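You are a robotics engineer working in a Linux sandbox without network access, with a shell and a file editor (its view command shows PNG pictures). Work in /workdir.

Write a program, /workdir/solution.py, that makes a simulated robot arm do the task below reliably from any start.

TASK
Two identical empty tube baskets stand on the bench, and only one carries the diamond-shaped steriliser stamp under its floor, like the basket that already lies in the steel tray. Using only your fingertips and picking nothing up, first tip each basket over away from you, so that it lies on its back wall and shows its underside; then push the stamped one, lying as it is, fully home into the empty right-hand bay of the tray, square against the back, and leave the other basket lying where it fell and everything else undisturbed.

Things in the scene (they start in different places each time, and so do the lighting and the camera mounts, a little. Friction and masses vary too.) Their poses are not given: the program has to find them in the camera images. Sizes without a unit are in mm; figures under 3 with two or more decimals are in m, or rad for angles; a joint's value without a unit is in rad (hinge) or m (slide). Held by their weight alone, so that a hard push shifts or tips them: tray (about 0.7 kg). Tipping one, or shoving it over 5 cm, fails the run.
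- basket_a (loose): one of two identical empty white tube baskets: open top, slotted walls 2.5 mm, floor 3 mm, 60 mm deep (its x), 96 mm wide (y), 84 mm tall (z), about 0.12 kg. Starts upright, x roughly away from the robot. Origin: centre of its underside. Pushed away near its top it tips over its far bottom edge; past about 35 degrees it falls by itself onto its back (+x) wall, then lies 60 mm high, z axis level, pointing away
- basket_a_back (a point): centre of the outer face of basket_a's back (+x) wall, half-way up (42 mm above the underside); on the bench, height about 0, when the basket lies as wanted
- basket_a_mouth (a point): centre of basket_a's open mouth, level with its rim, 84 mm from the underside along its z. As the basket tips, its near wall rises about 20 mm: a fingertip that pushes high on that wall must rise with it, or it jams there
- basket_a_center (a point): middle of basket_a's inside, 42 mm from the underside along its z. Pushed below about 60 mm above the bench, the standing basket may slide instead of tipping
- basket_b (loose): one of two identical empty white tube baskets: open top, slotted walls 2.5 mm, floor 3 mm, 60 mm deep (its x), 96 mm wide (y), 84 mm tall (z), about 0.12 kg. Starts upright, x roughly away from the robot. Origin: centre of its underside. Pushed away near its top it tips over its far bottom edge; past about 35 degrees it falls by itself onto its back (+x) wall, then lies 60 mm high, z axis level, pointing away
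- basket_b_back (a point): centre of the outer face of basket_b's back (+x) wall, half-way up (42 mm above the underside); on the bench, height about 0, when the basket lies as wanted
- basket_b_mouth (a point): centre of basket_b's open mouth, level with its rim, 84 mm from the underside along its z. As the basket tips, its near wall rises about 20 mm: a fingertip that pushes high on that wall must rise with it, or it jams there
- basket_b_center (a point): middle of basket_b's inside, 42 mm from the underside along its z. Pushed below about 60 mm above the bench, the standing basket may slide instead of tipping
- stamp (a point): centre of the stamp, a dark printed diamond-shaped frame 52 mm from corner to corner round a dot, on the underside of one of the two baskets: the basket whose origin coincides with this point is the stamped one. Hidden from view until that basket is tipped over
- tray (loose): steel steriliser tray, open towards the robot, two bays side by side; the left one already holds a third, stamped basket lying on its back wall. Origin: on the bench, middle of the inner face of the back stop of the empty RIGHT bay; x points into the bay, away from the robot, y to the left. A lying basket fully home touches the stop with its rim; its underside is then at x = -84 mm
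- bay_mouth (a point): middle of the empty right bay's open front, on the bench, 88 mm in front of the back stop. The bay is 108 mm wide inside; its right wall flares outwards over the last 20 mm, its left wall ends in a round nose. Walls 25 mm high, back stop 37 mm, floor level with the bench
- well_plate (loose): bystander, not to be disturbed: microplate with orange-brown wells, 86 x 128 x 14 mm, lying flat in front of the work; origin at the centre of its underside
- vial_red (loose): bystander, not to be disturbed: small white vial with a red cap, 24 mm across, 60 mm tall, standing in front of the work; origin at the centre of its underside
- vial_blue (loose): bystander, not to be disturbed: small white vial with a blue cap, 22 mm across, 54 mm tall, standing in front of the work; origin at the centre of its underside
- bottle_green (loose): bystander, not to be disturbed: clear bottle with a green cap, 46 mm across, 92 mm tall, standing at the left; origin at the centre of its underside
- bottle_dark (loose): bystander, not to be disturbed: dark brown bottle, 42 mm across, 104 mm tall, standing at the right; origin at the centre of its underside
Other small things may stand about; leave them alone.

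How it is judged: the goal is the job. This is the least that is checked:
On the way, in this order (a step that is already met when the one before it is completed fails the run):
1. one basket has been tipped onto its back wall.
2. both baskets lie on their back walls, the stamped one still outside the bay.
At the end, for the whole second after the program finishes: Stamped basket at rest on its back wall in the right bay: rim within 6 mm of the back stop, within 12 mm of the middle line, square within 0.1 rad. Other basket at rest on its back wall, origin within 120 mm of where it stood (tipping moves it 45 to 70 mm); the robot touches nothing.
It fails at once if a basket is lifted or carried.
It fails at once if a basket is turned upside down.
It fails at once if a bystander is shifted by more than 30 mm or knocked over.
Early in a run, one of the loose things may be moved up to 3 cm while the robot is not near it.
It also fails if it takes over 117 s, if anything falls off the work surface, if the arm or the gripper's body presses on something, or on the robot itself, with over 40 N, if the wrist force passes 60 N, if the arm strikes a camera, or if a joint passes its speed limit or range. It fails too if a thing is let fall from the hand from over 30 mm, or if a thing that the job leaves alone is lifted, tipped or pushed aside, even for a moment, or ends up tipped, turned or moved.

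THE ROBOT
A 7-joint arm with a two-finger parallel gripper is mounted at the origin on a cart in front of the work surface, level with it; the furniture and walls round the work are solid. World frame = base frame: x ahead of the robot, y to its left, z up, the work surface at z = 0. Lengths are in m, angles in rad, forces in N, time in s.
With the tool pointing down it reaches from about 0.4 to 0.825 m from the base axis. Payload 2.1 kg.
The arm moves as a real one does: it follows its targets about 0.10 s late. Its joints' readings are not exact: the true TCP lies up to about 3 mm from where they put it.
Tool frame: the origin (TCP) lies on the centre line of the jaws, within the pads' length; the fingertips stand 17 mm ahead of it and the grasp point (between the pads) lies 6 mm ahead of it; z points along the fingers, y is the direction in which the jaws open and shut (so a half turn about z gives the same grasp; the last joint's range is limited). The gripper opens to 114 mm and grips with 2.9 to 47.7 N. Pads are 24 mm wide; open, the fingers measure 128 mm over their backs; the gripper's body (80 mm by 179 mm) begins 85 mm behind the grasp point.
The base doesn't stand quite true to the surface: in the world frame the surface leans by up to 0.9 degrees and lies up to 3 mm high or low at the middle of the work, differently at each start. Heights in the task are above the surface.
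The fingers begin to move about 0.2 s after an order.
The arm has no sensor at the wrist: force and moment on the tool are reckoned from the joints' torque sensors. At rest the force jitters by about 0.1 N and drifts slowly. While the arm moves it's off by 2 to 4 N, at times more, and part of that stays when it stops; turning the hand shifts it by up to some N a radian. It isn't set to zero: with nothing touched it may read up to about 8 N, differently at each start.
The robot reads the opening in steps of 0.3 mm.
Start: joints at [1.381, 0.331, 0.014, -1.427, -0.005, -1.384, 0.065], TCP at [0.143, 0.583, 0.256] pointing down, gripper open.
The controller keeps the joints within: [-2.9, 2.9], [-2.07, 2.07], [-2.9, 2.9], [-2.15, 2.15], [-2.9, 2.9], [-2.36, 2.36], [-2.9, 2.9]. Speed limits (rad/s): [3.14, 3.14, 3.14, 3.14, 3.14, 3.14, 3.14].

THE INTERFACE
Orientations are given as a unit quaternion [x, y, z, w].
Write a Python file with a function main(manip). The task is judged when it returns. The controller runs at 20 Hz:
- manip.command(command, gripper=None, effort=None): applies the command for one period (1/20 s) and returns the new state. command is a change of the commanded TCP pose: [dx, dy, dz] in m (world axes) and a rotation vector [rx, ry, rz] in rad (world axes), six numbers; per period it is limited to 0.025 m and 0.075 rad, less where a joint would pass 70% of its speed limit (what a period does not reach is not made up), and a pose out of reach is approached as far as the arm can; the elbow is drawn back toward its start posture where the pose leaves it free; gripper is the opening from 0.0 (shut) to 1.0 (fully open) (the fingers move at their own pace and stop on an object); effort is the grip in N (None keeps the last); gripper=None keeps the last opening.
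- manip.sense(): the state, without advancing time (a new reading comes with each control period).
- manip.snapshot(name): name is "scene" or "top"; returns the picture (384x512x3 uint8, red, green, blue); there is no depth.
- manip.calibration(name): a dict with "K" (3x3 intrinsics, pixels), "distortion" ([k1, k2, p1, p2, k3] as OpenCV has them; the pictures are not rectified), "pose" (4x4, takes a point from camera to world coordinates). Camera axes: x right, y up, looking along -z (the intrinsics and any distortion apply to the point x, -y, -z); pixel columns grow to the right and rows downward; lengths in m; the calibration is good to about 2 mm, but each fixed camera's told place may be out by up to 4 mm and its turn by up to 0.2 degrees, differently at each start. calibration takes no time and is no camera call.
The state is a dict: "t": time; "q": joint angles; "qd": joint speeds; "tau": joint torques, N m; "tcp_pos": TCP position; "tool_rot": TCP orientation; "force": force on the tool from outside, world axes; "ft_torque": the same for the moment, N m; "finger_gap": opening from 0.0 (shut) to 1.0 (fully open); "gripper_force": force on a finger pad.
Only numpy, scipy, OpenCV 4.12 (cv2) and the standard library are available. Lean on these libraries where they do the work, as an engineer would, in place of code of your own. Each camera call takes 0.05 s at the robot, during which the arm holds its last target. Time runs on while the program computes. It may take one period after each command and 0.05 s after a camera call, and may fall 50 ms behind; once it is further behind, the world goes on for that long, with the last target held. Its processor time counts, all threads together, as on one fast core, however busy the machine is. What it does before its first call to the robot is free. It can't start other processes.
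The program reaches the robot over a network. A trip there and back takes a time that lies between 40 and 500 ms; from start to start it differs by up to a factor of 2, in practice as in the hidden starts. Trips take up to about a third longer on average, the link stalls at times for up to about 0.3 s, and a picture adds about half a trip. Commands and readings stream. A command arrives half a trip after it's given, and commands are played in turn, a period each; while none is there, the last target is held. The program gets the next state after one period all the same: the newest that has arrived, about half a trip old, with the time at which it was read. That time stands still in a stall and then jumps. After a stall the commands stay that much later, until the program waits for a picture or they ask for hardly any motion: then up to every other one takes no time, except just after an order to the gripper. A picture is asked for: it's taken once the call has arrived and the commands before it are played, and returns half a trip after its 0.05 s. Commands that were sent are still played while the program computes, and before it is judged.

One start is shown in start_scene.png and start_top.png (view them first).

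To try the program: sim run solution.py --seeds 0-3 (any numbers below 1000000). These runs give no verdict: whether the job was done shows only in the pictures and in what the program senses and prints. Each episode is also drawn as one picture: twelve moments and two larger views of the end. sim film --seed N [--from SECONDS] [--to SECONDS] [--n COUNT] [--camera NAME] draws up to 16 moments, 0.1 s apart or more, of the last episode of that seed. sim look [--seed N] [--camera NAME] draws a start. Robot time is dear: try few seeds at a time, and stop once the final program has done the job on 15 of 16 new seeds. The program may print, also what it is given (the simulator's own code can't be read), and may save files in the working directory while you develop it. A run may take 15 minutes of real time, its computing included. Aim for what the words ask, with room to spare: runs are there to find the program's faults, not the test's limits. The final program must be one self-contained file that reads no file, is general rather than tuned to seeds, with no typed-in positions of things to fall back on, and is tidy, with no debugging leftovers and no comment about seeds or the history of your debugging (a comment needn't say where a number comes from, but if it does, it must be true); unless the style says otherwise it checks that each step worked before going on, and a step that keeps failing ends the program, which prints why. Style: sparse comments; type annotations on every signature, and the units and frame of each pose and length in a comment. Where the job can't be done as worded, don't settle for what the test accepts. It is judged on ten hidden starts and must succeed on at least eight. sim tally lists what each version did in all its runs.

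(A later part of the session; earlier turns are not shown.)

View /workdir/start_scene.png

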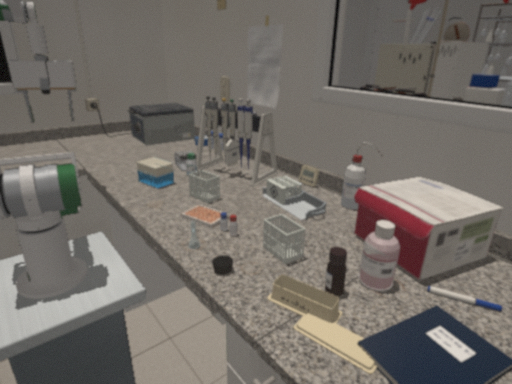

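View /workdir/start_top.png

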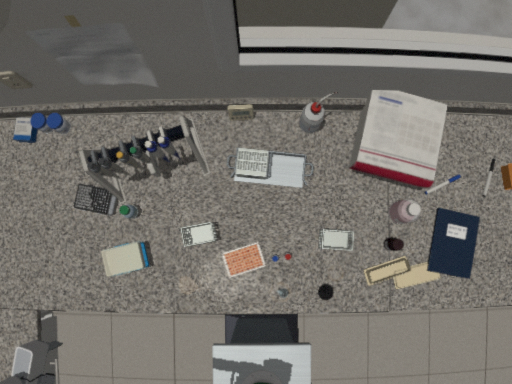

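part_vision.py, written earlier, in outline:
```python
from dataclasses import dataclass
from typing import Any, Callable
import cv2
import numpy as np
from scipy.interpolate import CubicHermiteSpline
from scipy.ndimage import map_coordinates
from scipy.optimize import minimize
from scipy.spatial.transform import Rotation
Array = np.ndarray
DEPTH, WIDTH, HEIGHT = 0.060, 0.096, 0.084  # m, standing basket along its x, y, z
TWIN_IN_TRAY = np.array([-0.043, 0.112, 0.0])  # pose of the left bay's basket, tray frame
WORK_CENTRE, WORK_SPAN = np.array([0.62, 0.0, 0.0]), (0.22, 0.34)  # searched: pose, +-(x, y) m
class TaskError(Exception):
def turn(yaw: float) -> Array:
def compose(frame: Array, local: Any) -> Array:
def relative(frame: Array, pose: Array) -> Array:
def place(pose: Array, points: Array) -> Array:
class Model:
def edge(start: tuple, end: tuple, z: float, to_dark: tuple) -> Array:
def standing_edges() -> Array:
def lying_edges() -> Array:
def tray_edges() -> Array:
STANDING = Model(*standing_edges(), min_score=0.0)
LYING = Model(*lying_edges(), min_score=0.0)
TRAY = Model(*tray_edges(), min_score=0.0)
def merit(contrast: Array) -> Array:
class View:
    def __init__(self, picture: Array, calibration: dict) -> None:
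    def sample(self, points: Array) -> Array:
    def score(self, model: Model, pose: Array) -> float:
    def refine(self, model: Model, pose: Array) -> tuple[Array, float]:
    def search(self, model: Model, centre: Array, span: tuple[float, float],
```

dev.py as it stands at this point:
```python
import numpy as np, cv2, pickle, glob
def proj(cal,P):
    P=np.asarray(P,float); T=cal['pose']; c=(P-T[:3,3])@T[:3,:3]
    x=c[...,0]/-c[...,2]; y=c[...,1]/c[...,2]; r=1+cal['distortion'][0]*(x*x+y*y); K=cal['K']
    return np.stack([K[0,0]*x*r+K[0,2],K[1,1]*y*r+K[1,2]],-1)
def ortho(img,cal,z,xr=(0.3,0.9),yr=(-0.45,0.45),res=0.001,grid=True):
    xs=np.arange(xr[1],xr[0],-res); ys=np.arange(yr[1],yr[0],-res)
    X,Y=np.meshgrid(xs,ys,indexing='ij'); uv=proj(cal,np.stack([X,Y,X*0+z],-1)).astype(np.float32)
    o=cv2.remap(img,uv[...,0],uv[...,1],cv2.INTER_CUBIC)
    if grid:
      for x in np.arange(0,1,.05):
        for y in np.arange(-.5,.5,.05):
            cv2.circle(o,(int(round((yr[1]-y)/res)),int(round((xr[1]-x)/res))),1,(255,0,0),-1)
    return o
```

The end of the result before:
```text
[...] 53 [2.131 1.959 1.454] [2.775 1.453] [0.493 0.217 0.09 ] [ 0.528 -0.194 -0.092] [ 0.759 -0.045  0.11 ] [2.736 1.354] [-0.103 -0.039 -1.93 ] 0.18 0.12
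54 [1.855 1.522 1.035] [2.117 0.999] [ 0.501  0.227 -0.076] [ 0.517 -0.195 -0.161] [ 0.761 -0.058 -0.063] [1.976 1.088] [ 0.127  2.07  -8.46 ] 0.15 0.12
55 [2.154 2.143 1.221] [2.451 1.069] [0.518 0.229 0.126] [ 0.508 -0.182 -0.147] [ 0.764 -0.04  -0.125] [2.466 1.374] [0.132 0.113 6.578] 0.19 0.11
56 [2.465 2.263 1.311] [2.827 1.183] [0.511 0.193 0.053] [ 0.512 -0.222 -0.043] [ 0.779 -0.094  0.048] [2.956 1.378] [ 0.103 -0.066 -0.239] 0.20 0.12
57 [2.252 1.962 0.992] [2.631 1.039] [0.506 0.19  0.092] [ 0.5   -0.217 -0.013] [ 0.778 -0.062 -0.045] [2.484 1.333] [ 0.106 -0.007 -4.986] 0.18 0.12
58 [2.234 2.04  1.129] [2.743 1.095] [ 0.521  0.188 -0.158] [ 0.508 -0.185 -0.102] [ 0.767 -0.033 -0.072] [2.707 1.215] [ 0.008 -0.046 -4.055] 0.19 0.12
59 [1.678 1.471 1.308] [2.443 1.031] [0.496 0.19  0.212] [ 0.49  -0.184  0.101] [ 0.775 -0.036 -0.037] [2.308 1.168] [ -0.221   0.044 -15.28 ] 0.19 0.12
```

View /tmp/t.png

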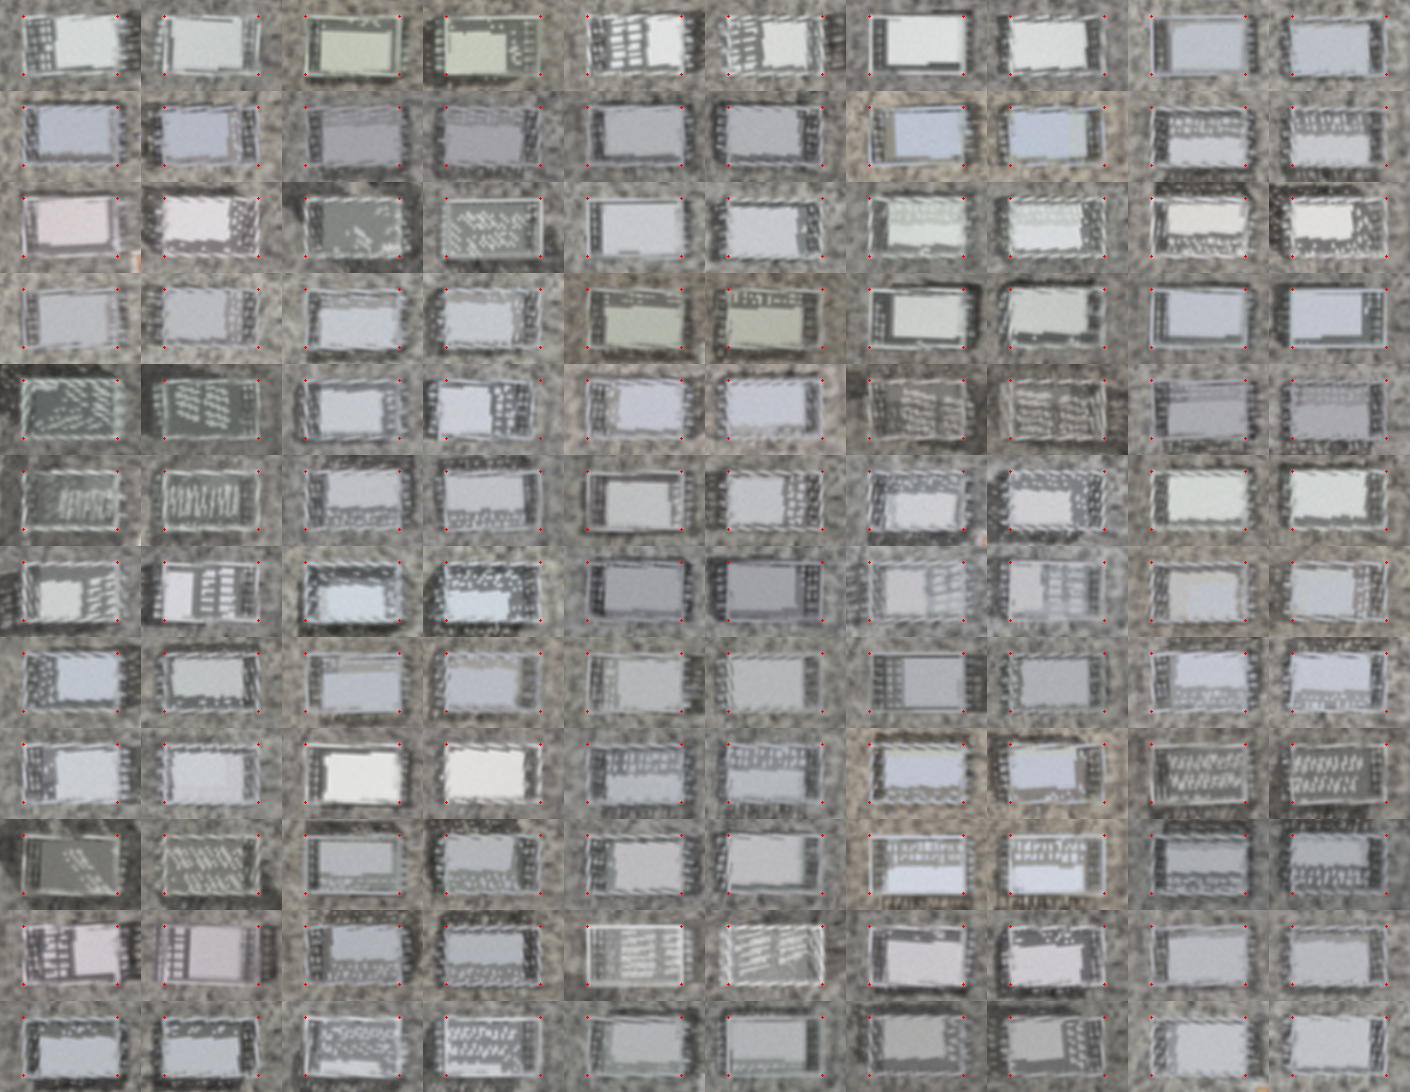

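```bash
cd /workdir; python3 -c "
from part_vision import *
import pickle
R=pickle.load(open('R.pkl','rb'))
C=np.array([[a*.042,b*.048,0] for a in(-1,1) for b in (-1,1)])
g=[];f=[]
for s,(l,r,t) in R.items():
    c=place(relative(t,compose(r,[.075,0,0])),C); g.append(round((-.048-c[:,1].max())*1000))
    c=place(relative(t,compose(l,[.075,0,0])),C); f.append((round(c[:,0].max()*1000),round(c[:,1].min()*1000),s))
print(sorted(zip(g,R)));print(sorted(f))
"
cat > part_arm.py <<'E'


# ---------------------------------------------------------------- arm

PERIOD = 0.05  # s
TIP_AHEAD = 0.017  # m, fingertips beyond the TCP
FULL_GAP = 0.114  # m
DOWN = Rotation.from_euler("x", np.pi)


class Arm:
    """Streams hand poses [x, y, fingertip height, yaw] (world frame, m and rad), fingers down."""

    def __init__(self, manip: Any) -> None:
        self.manip = manip
        self.state = manip.sense()
        self.hand = self.measured()

    def measured(self) -> Array:
        heading = Rotation.from_quat(self.state["tool_rot"]).apply([1, 0, 0])
        return np.r_[self.state["tcp_pos"] - [0, 0, TIP_AHEAD], np.arctan2(heading[1], heading[0])]

    def follow(self, path: Any, speed: float) -> None:
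        """Run through hand poses from the present one, easing in and out; peak speed in m/s."""
        knots = np.vstack([self.hand, path])
        steps = np.diff(knots, axis=0)
        spans = np.maximum(np.linalg.norm(steps[:, :3], axis=1) / speed, np.abs(steps[:, 3]) / 1.1)
        clock = np.r_[0, np.cumsum(spans)]
        ramp = np.sin(np.linspace(0, np.pi / 2, 4 + int(speed * 20))[1:-1]) ** 2
        pace = np.r_[ramp, np.ones(max(0, int(np.ceil(clock[-1] / PERIOD - 2 * ramp.sum())))), ramp[::-1]]
        for t in clock[-1] * np.cumsum(pace) / pace.sum():
            target = np.array([np.interp(t, clock, column) for column in knots.T])
            step = target - self.hand
            self.state = self.manip.command([*step[:3], 0.0, 0.0, step[3]])
            self.hand = target

    def hold(self, seconds: float, gap: float | None = None) -> None:
        for _ in range(round(seconds / PERIOD)):
            self.state = self.manip.command([0.0] * 6, gripper=None if gap is None else gap / FULL_GAP)

    def look(self, camera: str) -> View:
        view = View(self.manip.snapshot(camera), self.manip.calibration(camera))
        self.state = self.manip.sense()
        return view
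E
cat > part_log.py <<'E'


import pickle as _pk, os as _os, time as _tm
class _Log:
    def __init__(s,m): s.m=m; s.st=[]; s.im=[]
    def sense(s): return s.m.sense()
    def calibration(s,n): return s.m.calibration(n)
    def command(s,c,gripper=None,effort=None):
        r=s.m.command(c,gripper=gripper,effort=effort); s.st.append((np.array(c),r)); return r
    def snapshot(s,n):
        p=s.m.snapshot(n); s.im.append((n,p,s.m.calibration(n),s.m.sense(),len(s.st))); return p
_main=main
def main(manip):
    L=_Log(manip); s0=manip.sense()
    np.set_printoptions(precision=4,suppress=True,linewidth=200)
    try: _main(L)
    finally:
        f='data/r%d_%d.pkl'%(_tm.time()%1e6,_os.getpid()); print(f)
        _pk.dump(dict(s0=s0,st=L.st,im=L.im),open(f,'wb'))
E
cat > part_exp.py <<'E'
def hand_at(frame,x,z): 
    p=compose(frame,[x,0,0]); return np.array([p[0],p[1],z,p[2]])
def main(manip):
    arm=Arm(manip)
    arm.hold(.05,.052)
    arm.follow([[.3,.42,.22,.6],[.40,.1,.2,0],[.4,0,.2,0]],.3); arm.hold(.4)
    v=arm.look('top'); arm.look('scene'); print(arm.hand,arm.measured())
    bs=sorted([m[0] for m in v.search(STANDING,np.array([.52,0,0]),(.1,.34),count=2)],key=lambda p:-p[1]); print(bs)
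    for b in bs:
        h=.069; R=np.hypot(h,DEPTH); a0=np.arctan2(h,DEPTH)
        pts=[(-DEPTH-.015,h-.013)]+[(-R*np.cos(a),R*np.sin(a)) for a in np.linspace(a0,np.pi/2,12)]+[(.02,R)]
        path=[hand_at(b,x+DEPTH/2-.012,z) for x,z in pts]
        arm.follow([np.r_[path[0][:2],.14,path[0][3]]],.25); arm.follow([path[0]],.12); arm.hold(.3); arm.look('scene'); print(arm.hand,arm.measured(),arm.state['t'])
        arm.follow(path[1:],.05)
        arm.follow([np.r_[path[-1][:2],.14,path[-1][3]],[.4,0,.2,0]],.25); arm.hold(.4)
        v=arm.look('top'); arm.look('scene')
        m=v.search(LYING,compose(b,[.07,0,0]),(.06,.05))[0]; print(m,relative(b,m[0]),arm.state['t'])
    arm.follow([[.42,-.25,.2,0]],.25); arm.follow([[.42,-.25,.2,-.9]],.25);arm.hold(.4);arm.look('scene'); arm.follow([[.42,-.25,.2,.67]],.25);arm.hold(.4);arm.look('scene')
E
cat part_vision.py part_arm.py part_exp.py part_log.py > exp.py; sim run exp.py --seeds 2
```

```text
[(-9, 46), (3, 10), (7, 43), (9, 35), (9, 44), (10, 27), (15, 45), (17, 48), (19, 16), (19, 29), (22, 56), (24, 25), (25, 14), (26, 42), (28, 22), (29, 9), (30, 49), (33, 24), (33, 53), (34, 30), (34, 41), (36, 38), (38, 31), (38, 34), (40, 21), (45, 26), (45, 39), (47, 59), (49, 6), (49, 15), (49, 36), (51, 47), (55, 3), (55, 17), (56, 20), (57, 0), (58, 11), (59, 2), (59, 50), (60, 54), (61, 28), (62, 32), (65, 33), (66, 5), (68, 52), (68, 57), (69, 51), (72, 13), (74, 8), (75, 58), (77, 7), (79, 55), (80, 4), (80, 19), (81, 37), (84, 40), (86, 23), (87, 12), (88, 1), (94, 18)]
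[(-193, 156, 28), (-184, 208, 13), (-183, 159, 5), (-182, 197, 10), (-180, 184, 4), (-179, 206, 11), (-179, 214, 51), (-177, 210, 52), (-176, 190, 7), (-174, 232, 17), (-173, 147, 15), (-173, 175, 19), (-173, 201, 40), (-171, 203, 21), (-171, 207, 23), (-163, 214, 2), (-162, 177, 59), (-161, 196, 57), (-160, 218, 54), (-159, 237, 25), (-158, 154, 12), (-154, 212, 39), (-152, 175, 33), (-152, 197, 55), (-151, 162, 6), (-151, 168, 0), (-151, 271, 42), (-150, 254, 27), (-148, 210, 49), (-147, 194, 16), (-147, 220, 37), (-145, 187, 18), (-145, 233, 31), (-145, 238, 3), (-141, 145, 58), (-139, 259, 48), (-137, 228, 24), (-137, 237, 32), (-137, 252, 56), (-136, 206, 20), (-136, 222, 36), (-132, 231, 46), (-131, 216, 50), (-130, 281, 22), (-129, 226, 35), (-128, 202, 1), (-128, 207, 41), (-128, 258, 29), (-126, 250, 45), (-126, 255, 14), (-123, 280, 9), (-121, 216, 38), (-121, 262, 43), (-119, 224, 34), (-118, 240, 53), (-116, 227, 30), (-113, 231, 26), (-108, 265, 44), (-107, 182, 8), (-106, 272, 47)]
seed 2: ran (27.31 s, 0.23 s of it while the program computed)
  peaks (forces smoothed over 0.04 s; joint_speed as a share of its limit): {'wrist_N': 2.17, 'joint_speed': 0.35}
  printed:
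    [0.4 0.  0.2 0. ] [ 0.4022 -0.0016  0.2028  0.0004]
    [array([ 0.5116,  0.222 , -0.1572]), array([ 0.4988, -0.1979, -0.2023])]
    [ 0.4553  0.2309  0.056  -0.1572] [ 0.4573  0.229   0.0581 -0.1575] 6.825
    (array([ 0.6054,  0.2346, -0.1688]), np.float64(3.002847194671631)) [ 0.0907  0.0272 -0.0116] 11.9333
    [ 0.4429 -0.1864  0.056  -0.2023] [ 0.4449 -0.1883  0.0579 -0.2026] 14.7
    (array([ 0.5782, -0.2146, -0.2163]), np.float64(2.9846301078796387)) [ 0.0812 -0.0005 -0.0141] 19.875
    data/r218281_1911.pkl
seed 2 drawn, picture: /workdir/pics/film_5_2.png
1 run
```

View /workdir/pics/film_5_2.png

```bash
cd /workdir; sim film --seed 2 --from 6.5 --to 10 --n 12; python3 -c "
from dev import *
d=pickle.load(open(glob.glob('data/r*')[0],'rb'))
print([(i[0],i[3]['t']) for i in d['im']])
sc=[i[1] for i in d['im'] if i[0]=='scene']
o=[cv2.resize(s[90:290,130:350,::-1],None,fx=3,fy=3,interpolation=cv2.INTER_CUBIC) for s in (sc[1],sc[3],sc[4],sc[5],sc[6])]
o.append(cv2.resize(d['im'][-4][1][120:320,150:370,::-1],None,fx=3,fy=3,interpolation=cv2.INTER_CUBIC))
cv2.imwrite('/tmp/t.png',np.vstack([np.hstack(o[:3]),np.hstack(o[3:])]))
np.set_printoptions(precision=4,suppress=True,linewidth=200)
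from scipy.spatial.transform import Rotation as R
p=d['s0']['tcp_pos'].copy()
for k,(c,s) in enumerate(d['st'][:190]):
    p+=c[:3]
    if k%3==0: print(k,round(s['t'],2),p,s['tcp_pos']-p,s['force'].round(1),R.from_quat(s['tool_rot']).apply([0,0,1])[:2],round(s['finger_gap'],3))
"
```

View /tmp/t.png

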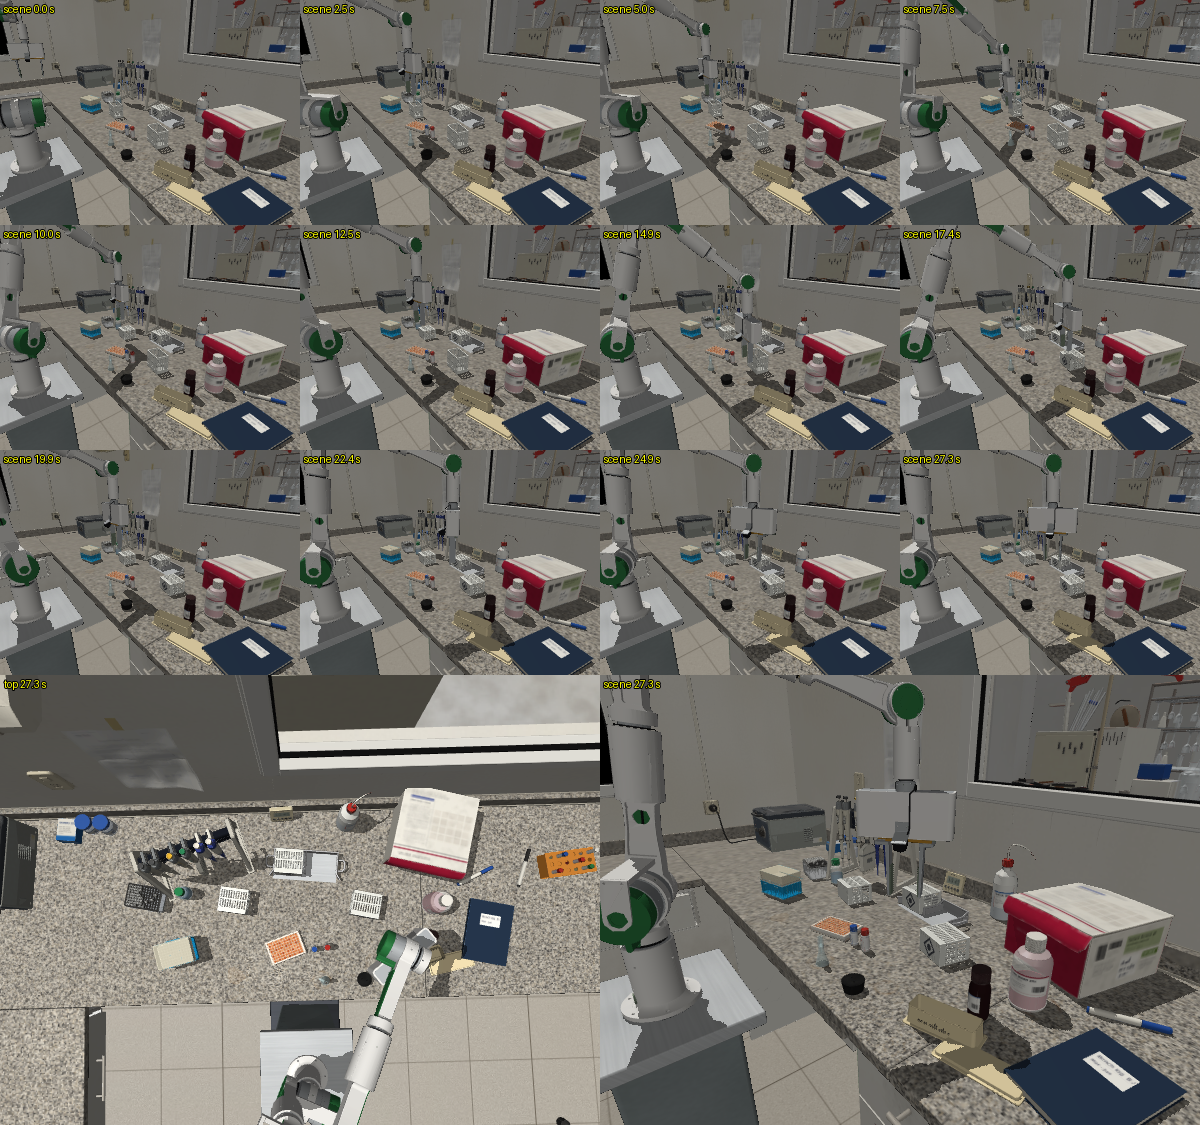

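```text
picture: /workdir/pics/part_0_2.png
[('top', 3.3833), ('scene', 3.7583), ('scene', 6.825), ('top', 11.575), ('scene', 11.9333), ('scene', 14.7), ('top', 19.5083), ('scene', 19.875), ('scene', 23.2583), ('scene', 25.825)]
0 0.0 [0.141  0.5846 0.2527] [0. 0. 0.] [-0.2  0.  -2.8] [-0.0056  0.0003] 1.0
3 0.1 [0.1451 0.5804 0.2523] [-0.0041  0.0042  0.0004] [-0.2 -0.2 -3.1] [-0.0056  0.0003] 1.0
6 0.25 [0.163  0.5618 0.2506] [-0.022   0.0228  0.0022] [-0.1 -0.5 -3. ] [-0.0056  0.0004] 1.0
9 0.4 [0.1922 0.5316 0.2477] [-0.0494  0.0501  0.006 ] [-1.9  0.9 -1.9] [-0.0046  0.0022] 0.927
12 0.54 [0.223  0.4997 0.2446] [-0.0608  0.063   0.0082] [-1.3 -1.5 -1.6] [-0.0013  0.0013] 0.763
15 0.7 [0.2537 0.4679 0.2416] [-0.0595  0.063   0.009 ] [-0.7  1.3 -3.5] [0.0002 0.0016] 0.577
18 0.85 [0.2845 0.4361 0.2385] [-0.0589  0.0628  0.0093] [-2.6  1.  -2.5] [0.0006 0.0018] 0.463
21 0.99 [0.3065 0.3991 0.2357] [-0.052   0.0705  0.0095] [-1.2 -2.1 -2.6] [0.0009 0.002 ] 0.456
24 1.15 [0.3197 0.3569 0.2331] [-0.0336  0.0798  0.009 ] [-2.2 -0.9 -2.6] [0.0009 0.002 ] 0.456
27 1.29 [0.3329 0.3146 0.2304] [-0.0244  0.0862  0.0085] [-1.3 -1.2 -3.2] [0.0006 0.001 ] 0.456
30 1.45 [0.3461 0.2723 0.2278] [-0.0236  0.0846  0.0088] [-1.6 -1.3 -3. ] [0.0003 0.0022] 0.456
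33 1.6 [0.3593 0.2301 0.2251] [-0.0237  0.0846  0.009 ] [-2.   0.3 -2.6] [0.0007 0.0025] 0.456
36 1.75 [0.3726 0.1878 0.2225] [-0.0239  0.0845  0.0089] [-2.2 -3.2 -4.2] [0.0008 0.0022] 0.456
39 1.9 [0.3858 0.1456 0.2198] [-0.0241  0.0848  0.0089] [-2.8  0.4 -2.1] [0.001  0.0023] 0.456
42 2.05 [0.399  0.1033 0.2172] [-0.0244  0.0854  0.009 ] [-2.8 -2.7 -3.3] [0.0012 0.0025] 0.456
45 2.2 [0.4    0.0591 0.217 ] [-0.012   0.0872  0.0066] [-4.1 -0.8 -3.2] [0.0017 0.0022] 0.456
48 2.35 [0.4    0.0207 0.217 ] [0.0005 0.0827 0.0051] [-1.8 -0.6 -3.2] [0.0045 0.0031] 0.456
51 2.5 [0.4    0.0022 0.217 ] [0.003  0.0567 0.0036] [-2.4 -1.1 -4. ] [0.0023 0.002 ] 0.456
54 2.65 [0.4   0.    0.217] [0.0028 0.0177 0.0036] [-2.5 -0.2 -2.9] [0.0026 0.0016] 0.456
57 2.79 [0.4   0.    0.217] [ 0.0011 -0.0021  0.0035] [-1.8 -1.2 -2.2] [-0.0015  0.0002] 0.456
60 2.94 [0.4   0.    0.217] [ 0.0017 -0.0041  0.0032] [-3.4 -1.2 -4.8] [-0.      0.0009] 0.456
63 4.01 [0.4005 0.0021 0.2164] [ 0.0017 -0.0038  0.0034] [-0.4 -2.4 -1.1] [ 0.0002 -0.    ] 0.456
66 4.16 [0.4047 0.0194 0.2119] [-0.0025 -0.0211  0.0079] [-0.6 -2.5 -1. ] [0.0002 0.0001] 0.456
69 4.31 [0.4124 0.0519 0.2035] [-0.01   -0.0535  0.0158] [-0.5 -2.2 -1.2] [-0.     -0.0003] 0.456
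72 4.45 [0.4207 0.0866 0.1945] [-0.0168 -0.0753  0.0217] [-2.2 -1.1 -2.7] [-0.0045  0.0001] 0.456
75 4.61 [0.429  0.1212 0.1855] [-0.016  -0.0769  0.021 ] [-2.1 -4.2 -3.5] [-0.0004  0.0001] 0.456
78 4.74 [0.4373 0.1558 0.1765] [-0.0185 -0.0774  0.021 ] [-2.2 -2.6 -2.7] [-0.004  -0.0006] 0.456
81 4.9 [0.4456 0.1905 0.1675] [-0.0176 -0.0757  0.0206] [-3.2 -3.9 -3.3] [-0.0031 -0.0008] 0.456
84 5.06 [0.4525 0.2194 0.16  ] [-0.0157 -0.0682  0.0187] [-3.8 -4.2 -3.2] [-0.003  -0.0011] 0.456
87 5.21 [0.4552 0.2304 0.1571] [-0.0101 -0.0448  0.0126] [-4.9 -3.5 -2.1] [-0.003  -0.0012] 0.456
90 5.36 [0.4553 0.2309 0.1544] [-0.0036 -0.0161  0.0077] [-5.1 -2.2 -1.4] [-0.0033 -0.0009] 0.456
93 5.51 [0.4553 0.2309 0.139 ] [-0.     -0.0036  0.0204] [-4.1 -3.2 -2.9] [-0.0024 -0.0003] 0.456
96 5.65 [0.4553 0.2309 0.121 ] [ 0.0017 -0.0012  0.037 ] [-3.8 -2.4 -1.7] [0.0004 0.0008] 0.456
99 5.81 [0.4553 0.2309 0.103 ] [ 0.0035 -0.0007  0.0408] [-3.3 -1.9 -1.2] [0.004  0.0014] 0.456
102 5.95 [0.4553 0.2309 0.085 ] [ 0.0027 -0.0014  0.0408] [-2.  -1.1 -2.3] [0.0015 0.0003] 0.456
105 6.09 [0.4553 0.2309 0.0736] [ 0.0025 -0.0017  0.0358] [-2.2 -0.5 -1.9] [0.0008 0.    ] 0.456
108 6.25 [0.4553 0.2309 0.073 ] [ 0.0022 -0.0019  0.0174] [-1.1 -2.6 -2.2] [ 0.0002 -0.0001] 0.456
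111 6.4 [0.4553 0.2309 0.073 ] [ 0.0018 -0.0021  0.0044] [-2.9 -1.7 -2. ] [-0.001  -0.0007] 0.456
114 6.92 [0.4564 0.2307 0.074 ] [ 0.0008 -0.0018  0.0011] [-3.3 -1.7 -2.2] [-0.001  -0.0007] 0.456
117 7.08 [0.4617 0.2299 0.0786] [-0.0044 -0.001  -0.0035] [-3.6 -1.8 -2.1] [-0.001  -0.0008] 0.456
120 7.23 [0.4671 0.229  0.0834] [-0.0103 -0.0012 -0.0083] [-4.8 -1.7 -2.7] [-0.0042 -0.0024] 0.456
123 7.38 [0.4727 0.2281 0.0882] [-0.0117 -0.0016 -0.0083] [-3.2 -0.6 -4.1] [-0.0058 -0.0034] 0.456
126 7.53 [0.4785 0.2272 0.0925] [-0.0096 -0.0001 -0.0068] [-4.2 -2.3 -3.4] [0.0017 0.0009] 0.456
129 7.67 [0.4846 0.2262 0.0964] [-0.0108 -0.     -0.0048] [-3.3 -2.2 -6.1] [0.0004 0.0008] 0.456
132 7.83 [0.4911 0.2252 0.0998] [-0.0117 -0.0003 -0.0036] [-4.  -1.7 -3.9] [-0.0015 -0.0004] 0.456
135 7.97 [0.4978 0.2241 0.1026] [-0.0121  0.0001 -0.0032] [-4.1 -2.4 -3.3] [-0.0008 -0.0002] 0.456
138 8.13 [0.5047 0.223  0.1049] [-0.0119  0.0002 -0.0022] [-5.2 -1.2 -2.4] [-0.0004 -0.0002] 0.456
141 8.28 [0.5117 0.2219 0.1067] [-0.0129  0.0005 -0.0015] [-5.3 -1.8 -3. ] [-0.0003 -0.0001] 0.456
144 8.43 [0.5189 0.2208 0.1078] [-0.0127  0.0005 -0.    ] [-2.9 -2.4 -2.8] [0.0001 0.    ] 0.456
147 8.58 [0.5261 0.2197 0.1083] [-0.0126  0.0005  0.0014] [-5.8 -2.4 -3.5] [0.0007 0.0001] 0.456
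150 8.73 [0.5334 0.2185 0.1084] [-0.0126  0.0005  0.0023] [-4.2 -2.  -3.2] [0.001  0.0002] 0.456
153 8.88 [0.5406 0.2174 0.1084] [-0.0128  0.0005  0.0027] [-3.4 -1.  -1.4] [0.0005 0.0001] 0.456
156 9.03 [0.5475 0.2163 0.1084] [-0.0128  0.0005  0.0026] [-4.8 -2.7 -2.6] [0.0006 0.0001] 0.456
159 9.18 [0.5491 0.216  0.1089] [-0.0067 -0.0003  0.002 ] [-4.5 -3.3 -3.2] [0.0019 0.0006] 0.456
162 9.33 [0.5491 0.216  0.1206] [ 0.0008 -0.0012 -0.0097] [-3.9 -2.  -3. ] [0.0032 0.0011] 0.456
165 9.48 [0.5491 0.216  0.1512] [ 0.0026 -0.0025 -0.0398] [-5.  -1.8 -2.4] [0.0008 0.0001] 0.456
168 9.63 [0.532  0.1912 0.1639] [ 0.0184  0.0223 -0.0445] [-2.2 -1.6 -3.3] [-0.0052 -0.0024] 0.456
171 9.78 [0.5117 0.1618 0.1721] [ 0.039   0.0528 -0.024 ] [-2.5 -0.  -3.7] [-0.0011  0.0001] 0.456
174 9.93 [0.4914 0.1324 0.1802] [ 0.0477  0.0655 -0.014 ] [-3.5 -1.1 -3.6] [0.0042 0.0031] 0.456
177 10.07 [0.4711 0.103  0.1884] [ 0.0493  0.0664 -0.0138] [-1.2 -0.8 -4.2] [0.004  0.0021] 0.456
180 10.23 [0.4508 0.0735 0.1966] [ 0.0473  0.0627 -0.0126] [-2.5 -2.3 -3.4] [0.0044 0.0017] 0.456
183 10.38 [0.4305 0.0441 0.2047] [ 0.0474  0.0624 -0.0124] [-2.2 -0.  -2.7] [0.0048 0.0014] 0.456
186 10.53 [0.4114 0.0165 0.2124] [ 0.0475  0.062  -0.0122] [-2.  -1.1 -2.8] [0.0051 0.0011] 0.456
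189 10.68 [0.4012 0.0018 0.2165] [ 0.0374  0.047  -0.0079] [-1.1  1.4 -2.6] [0.0055 0.0008] 0.456
```

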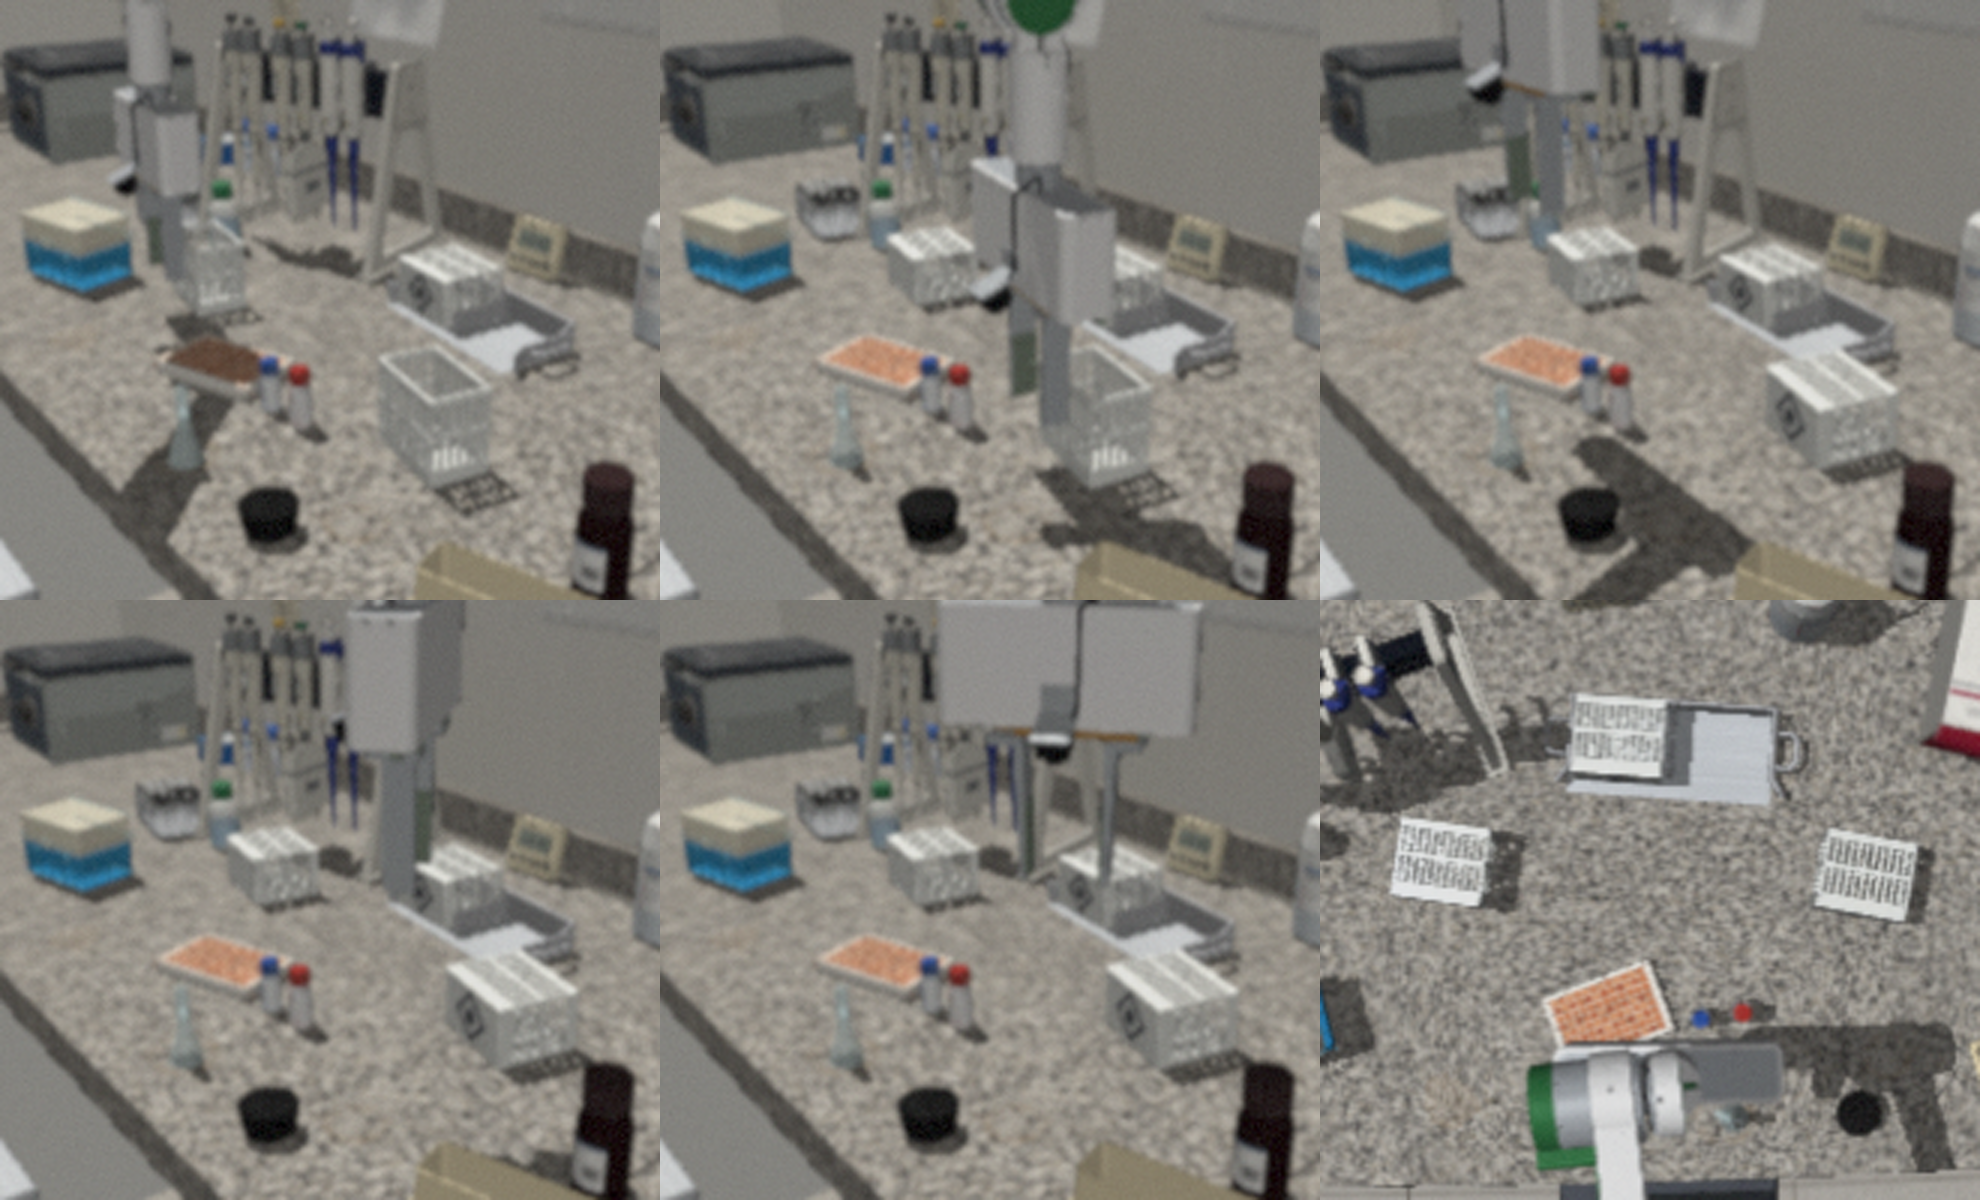

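View /workdir/pics/part_0_2.png

```bash
cd /workdir; sim film --seed 2 --from 1 --to 8.5 --n 16 --camera top; python3 -c "
from part_vision import *
import glob,pickle
d=pickle.load(open(glob.glob('data/r*')[0],'rb'))
for n,im,cal,s,k in d['im'][:3]:
    v=View(im,cal); print(n,s['t'],v.search(STANDING,np.array([.52,0.22,0]),(.05,.06)),v.search(STANDING,np.array([.5,-0.2,0]),(.05,.06)))
# triangulate the box's near-left top corner
from dev import proj
top=d['im'][0];sc=d['im'][1]
a=cv2.resize(top[1][80:250,330:470,::-1],None,fx=6,fy=6,interpolation=cv2.INTER_CUBIC);b=cv2.resize(sc[1][150:320,320:510,::-1],None,fx=6,fy=6,interpolation=cv2.INTER_CUBIC)
cv2.imwrite('/tmp/t.png',np.hstack([a,b]))
"
```

View /tmp/t.png

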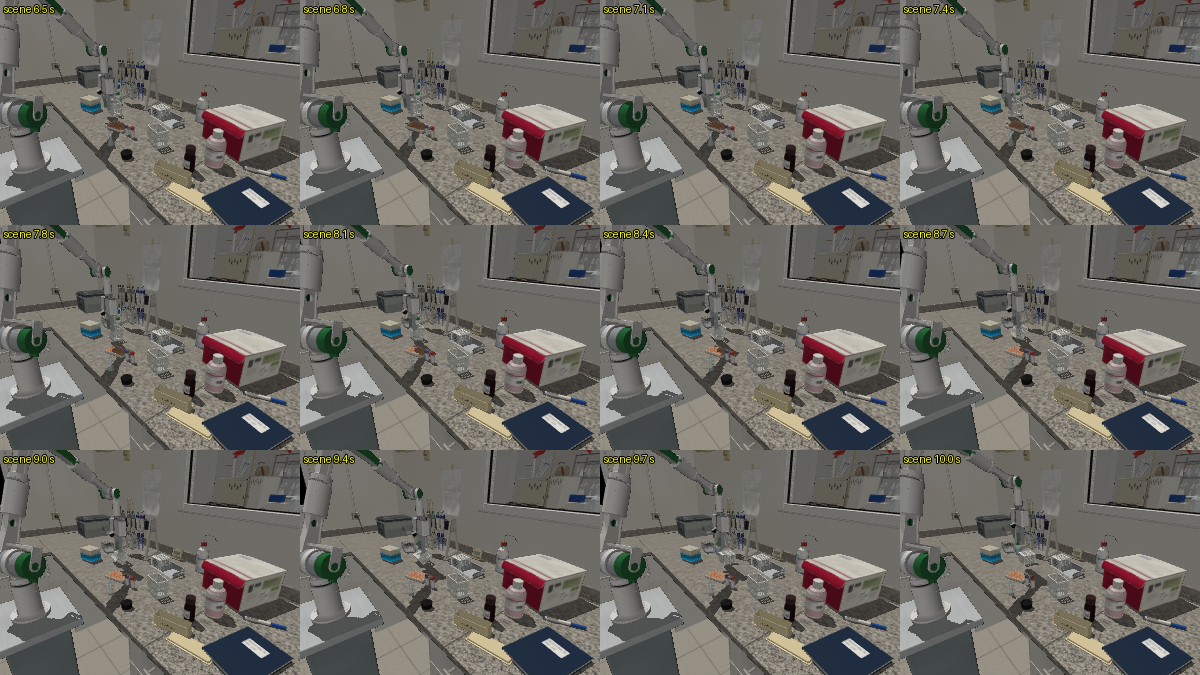

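```text
picture: /workdir/pics/part_1_2.png
top 3.3833 [(array([ 0.51155873,  0.22195814, -0.157221  ]), np.float64(1.9422107934951782))] [(array([ 0.49875966, -0.19786875, -0.20226968]), np.float64(2.4127063751220703))]
scene 3.7583 [(array([ 0.51917942,  0.25617495, -0.17103779]), np.float64(0.9033530950546265))] [(array([ 0.48883909, -0.20224469, -0.21104135]), np.float64(1.6776483058929443))]
scene 6.825 [(array([ 0.51828197,  0.25598018, -0.1958268 ]), np.float64(0.5423787832260132))] [(array([ 0.4888837 , -0.20205667, -0.20589851]), np.float64(1.6845812797546387))]
```

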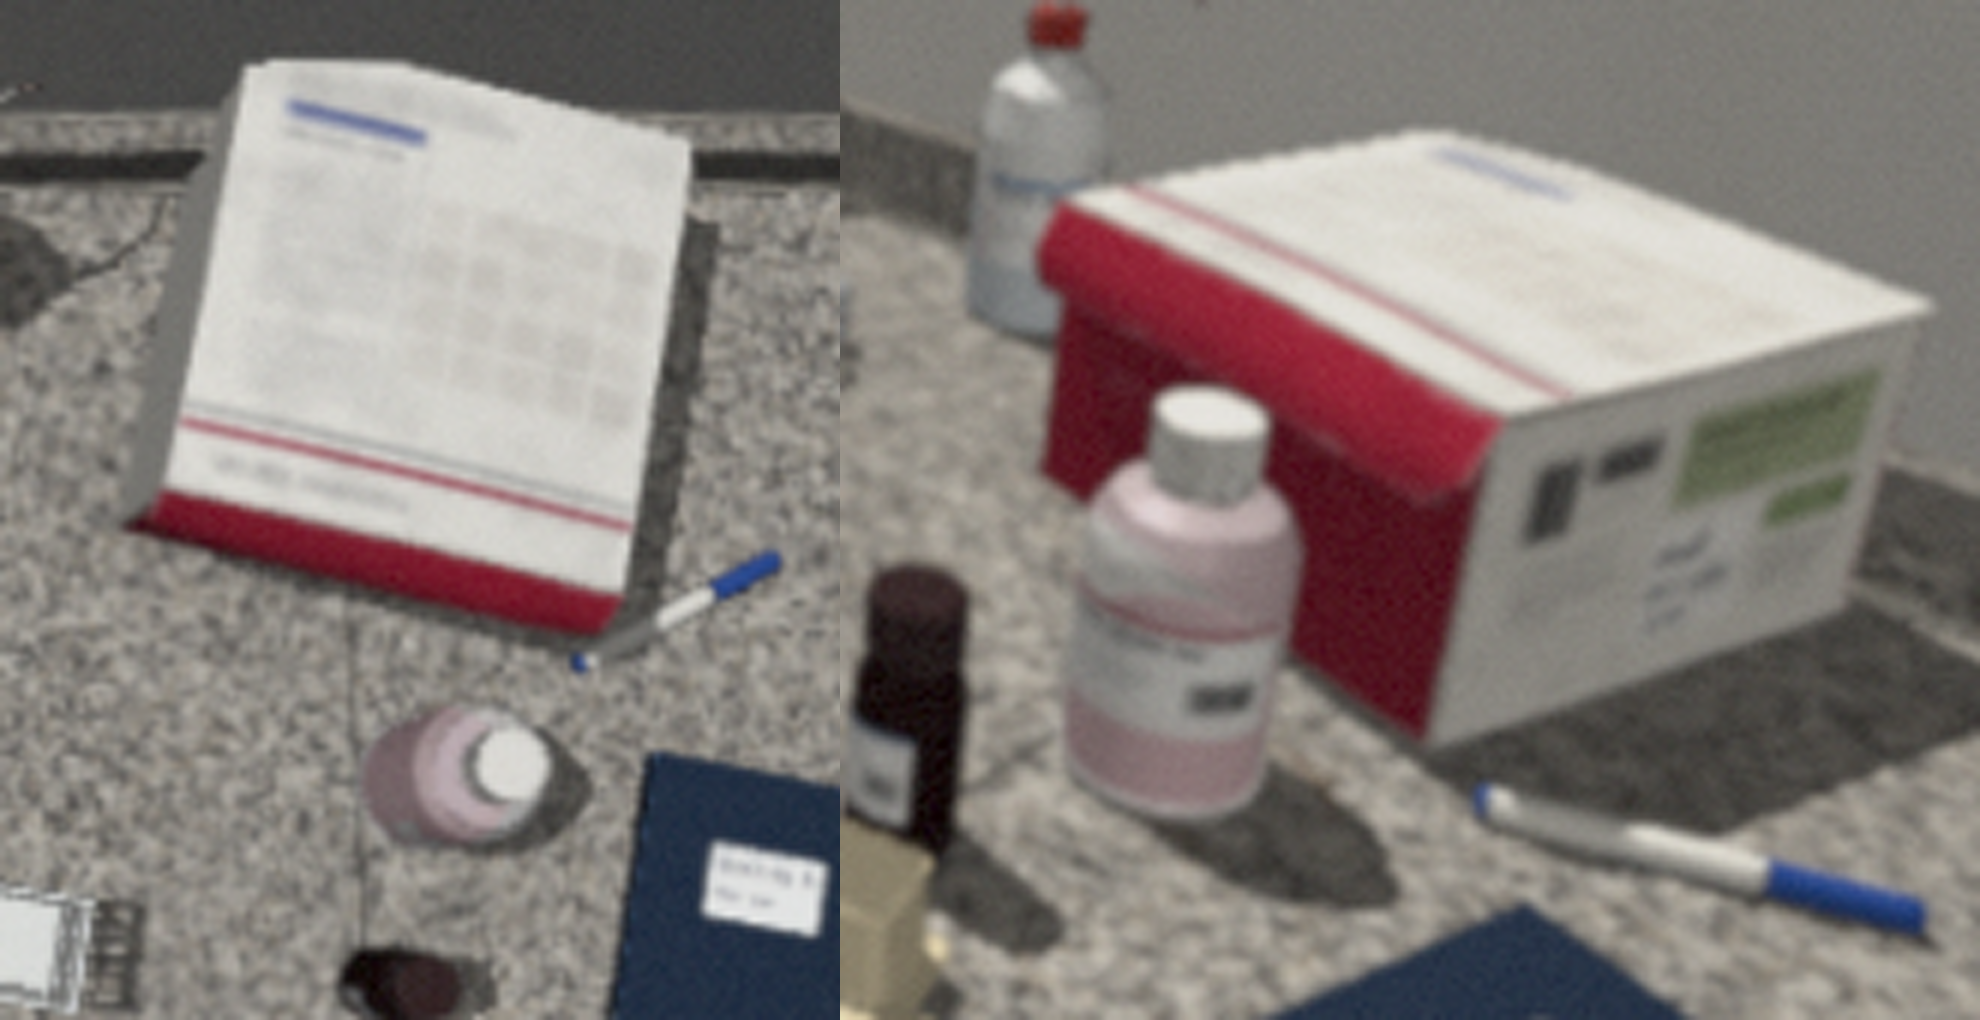

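View /workdir/pics/part_1_2.png

```bash
cd /workdir; python3 -c "
from dev import *
from scipy.optimize import least_squares
d=pickle.load(open(glob.glob('data/r*')[0],'rb'))
top=d['im'][0];sc=d['im'][1]
for a,b in [((160,492),(1063,205)),((622,595),(1505,420)),((152,525),(1038,265)),((603,632),(1445,492)),((513,762),(1210,410)),((122,522),(1042,472))]:
    ua=np.array(a)/6+[330,80]-.42; ub=(np.array(b)-[840,0])/6+[320,150]-.42
    r=least_squares(lambda P:np.r_[proj(top[2],P)-ua,proj(sc[2],P)-ub],[.7,-.3,.1]); print(r.x.round(3),r.cost)
"
```

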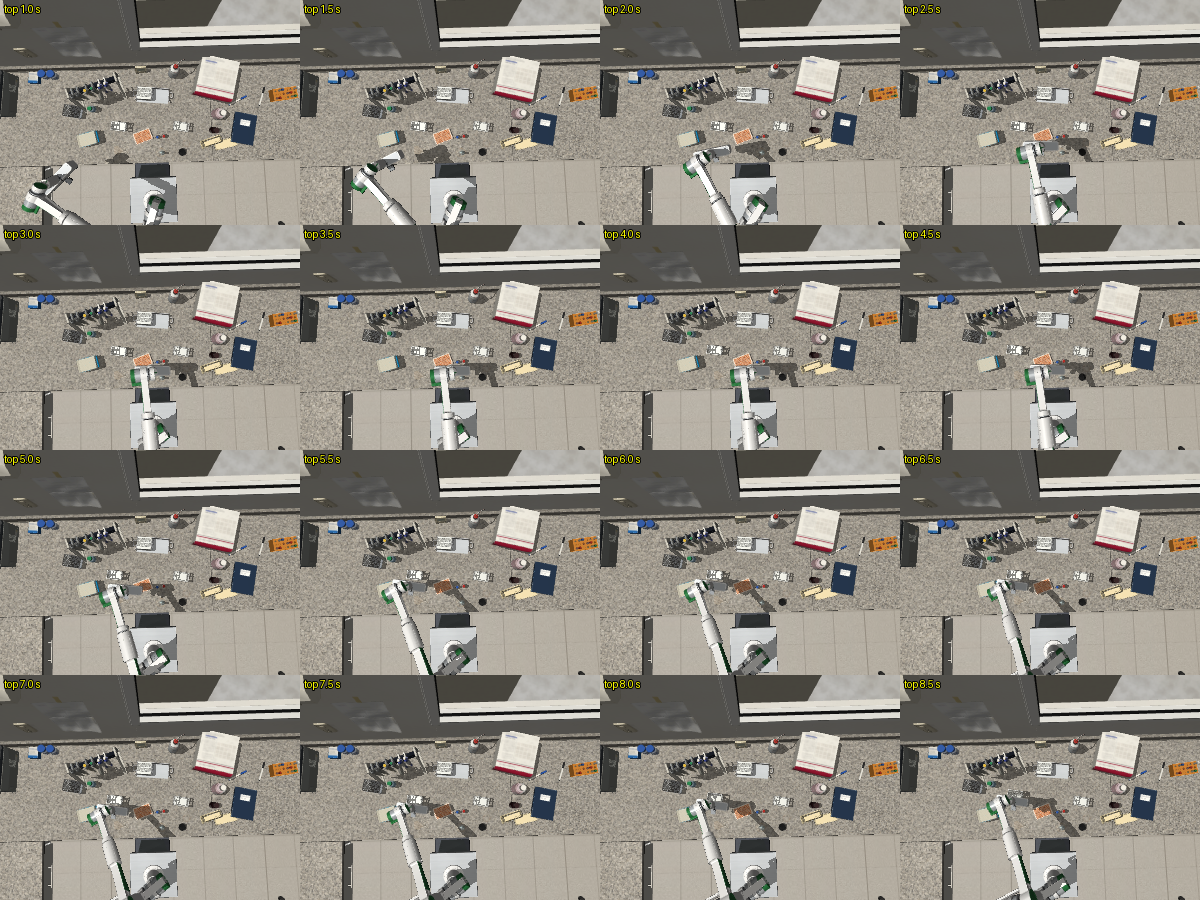

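```text
[ 0.72  -0.283  0.136] 0.15480621006278472
[ 0.66  -0.518  0.138] 0.7628861490936506
[ 0.707 -0.283  0.11 ] 0.4461923002773856
[ 0.642 -0.512  0.113] 4.641922209109243
[ 0.576 -0.453  0.143] 1.126260849740012
[ 0.725 -0.288 -0.002] 2.170156503863961
```

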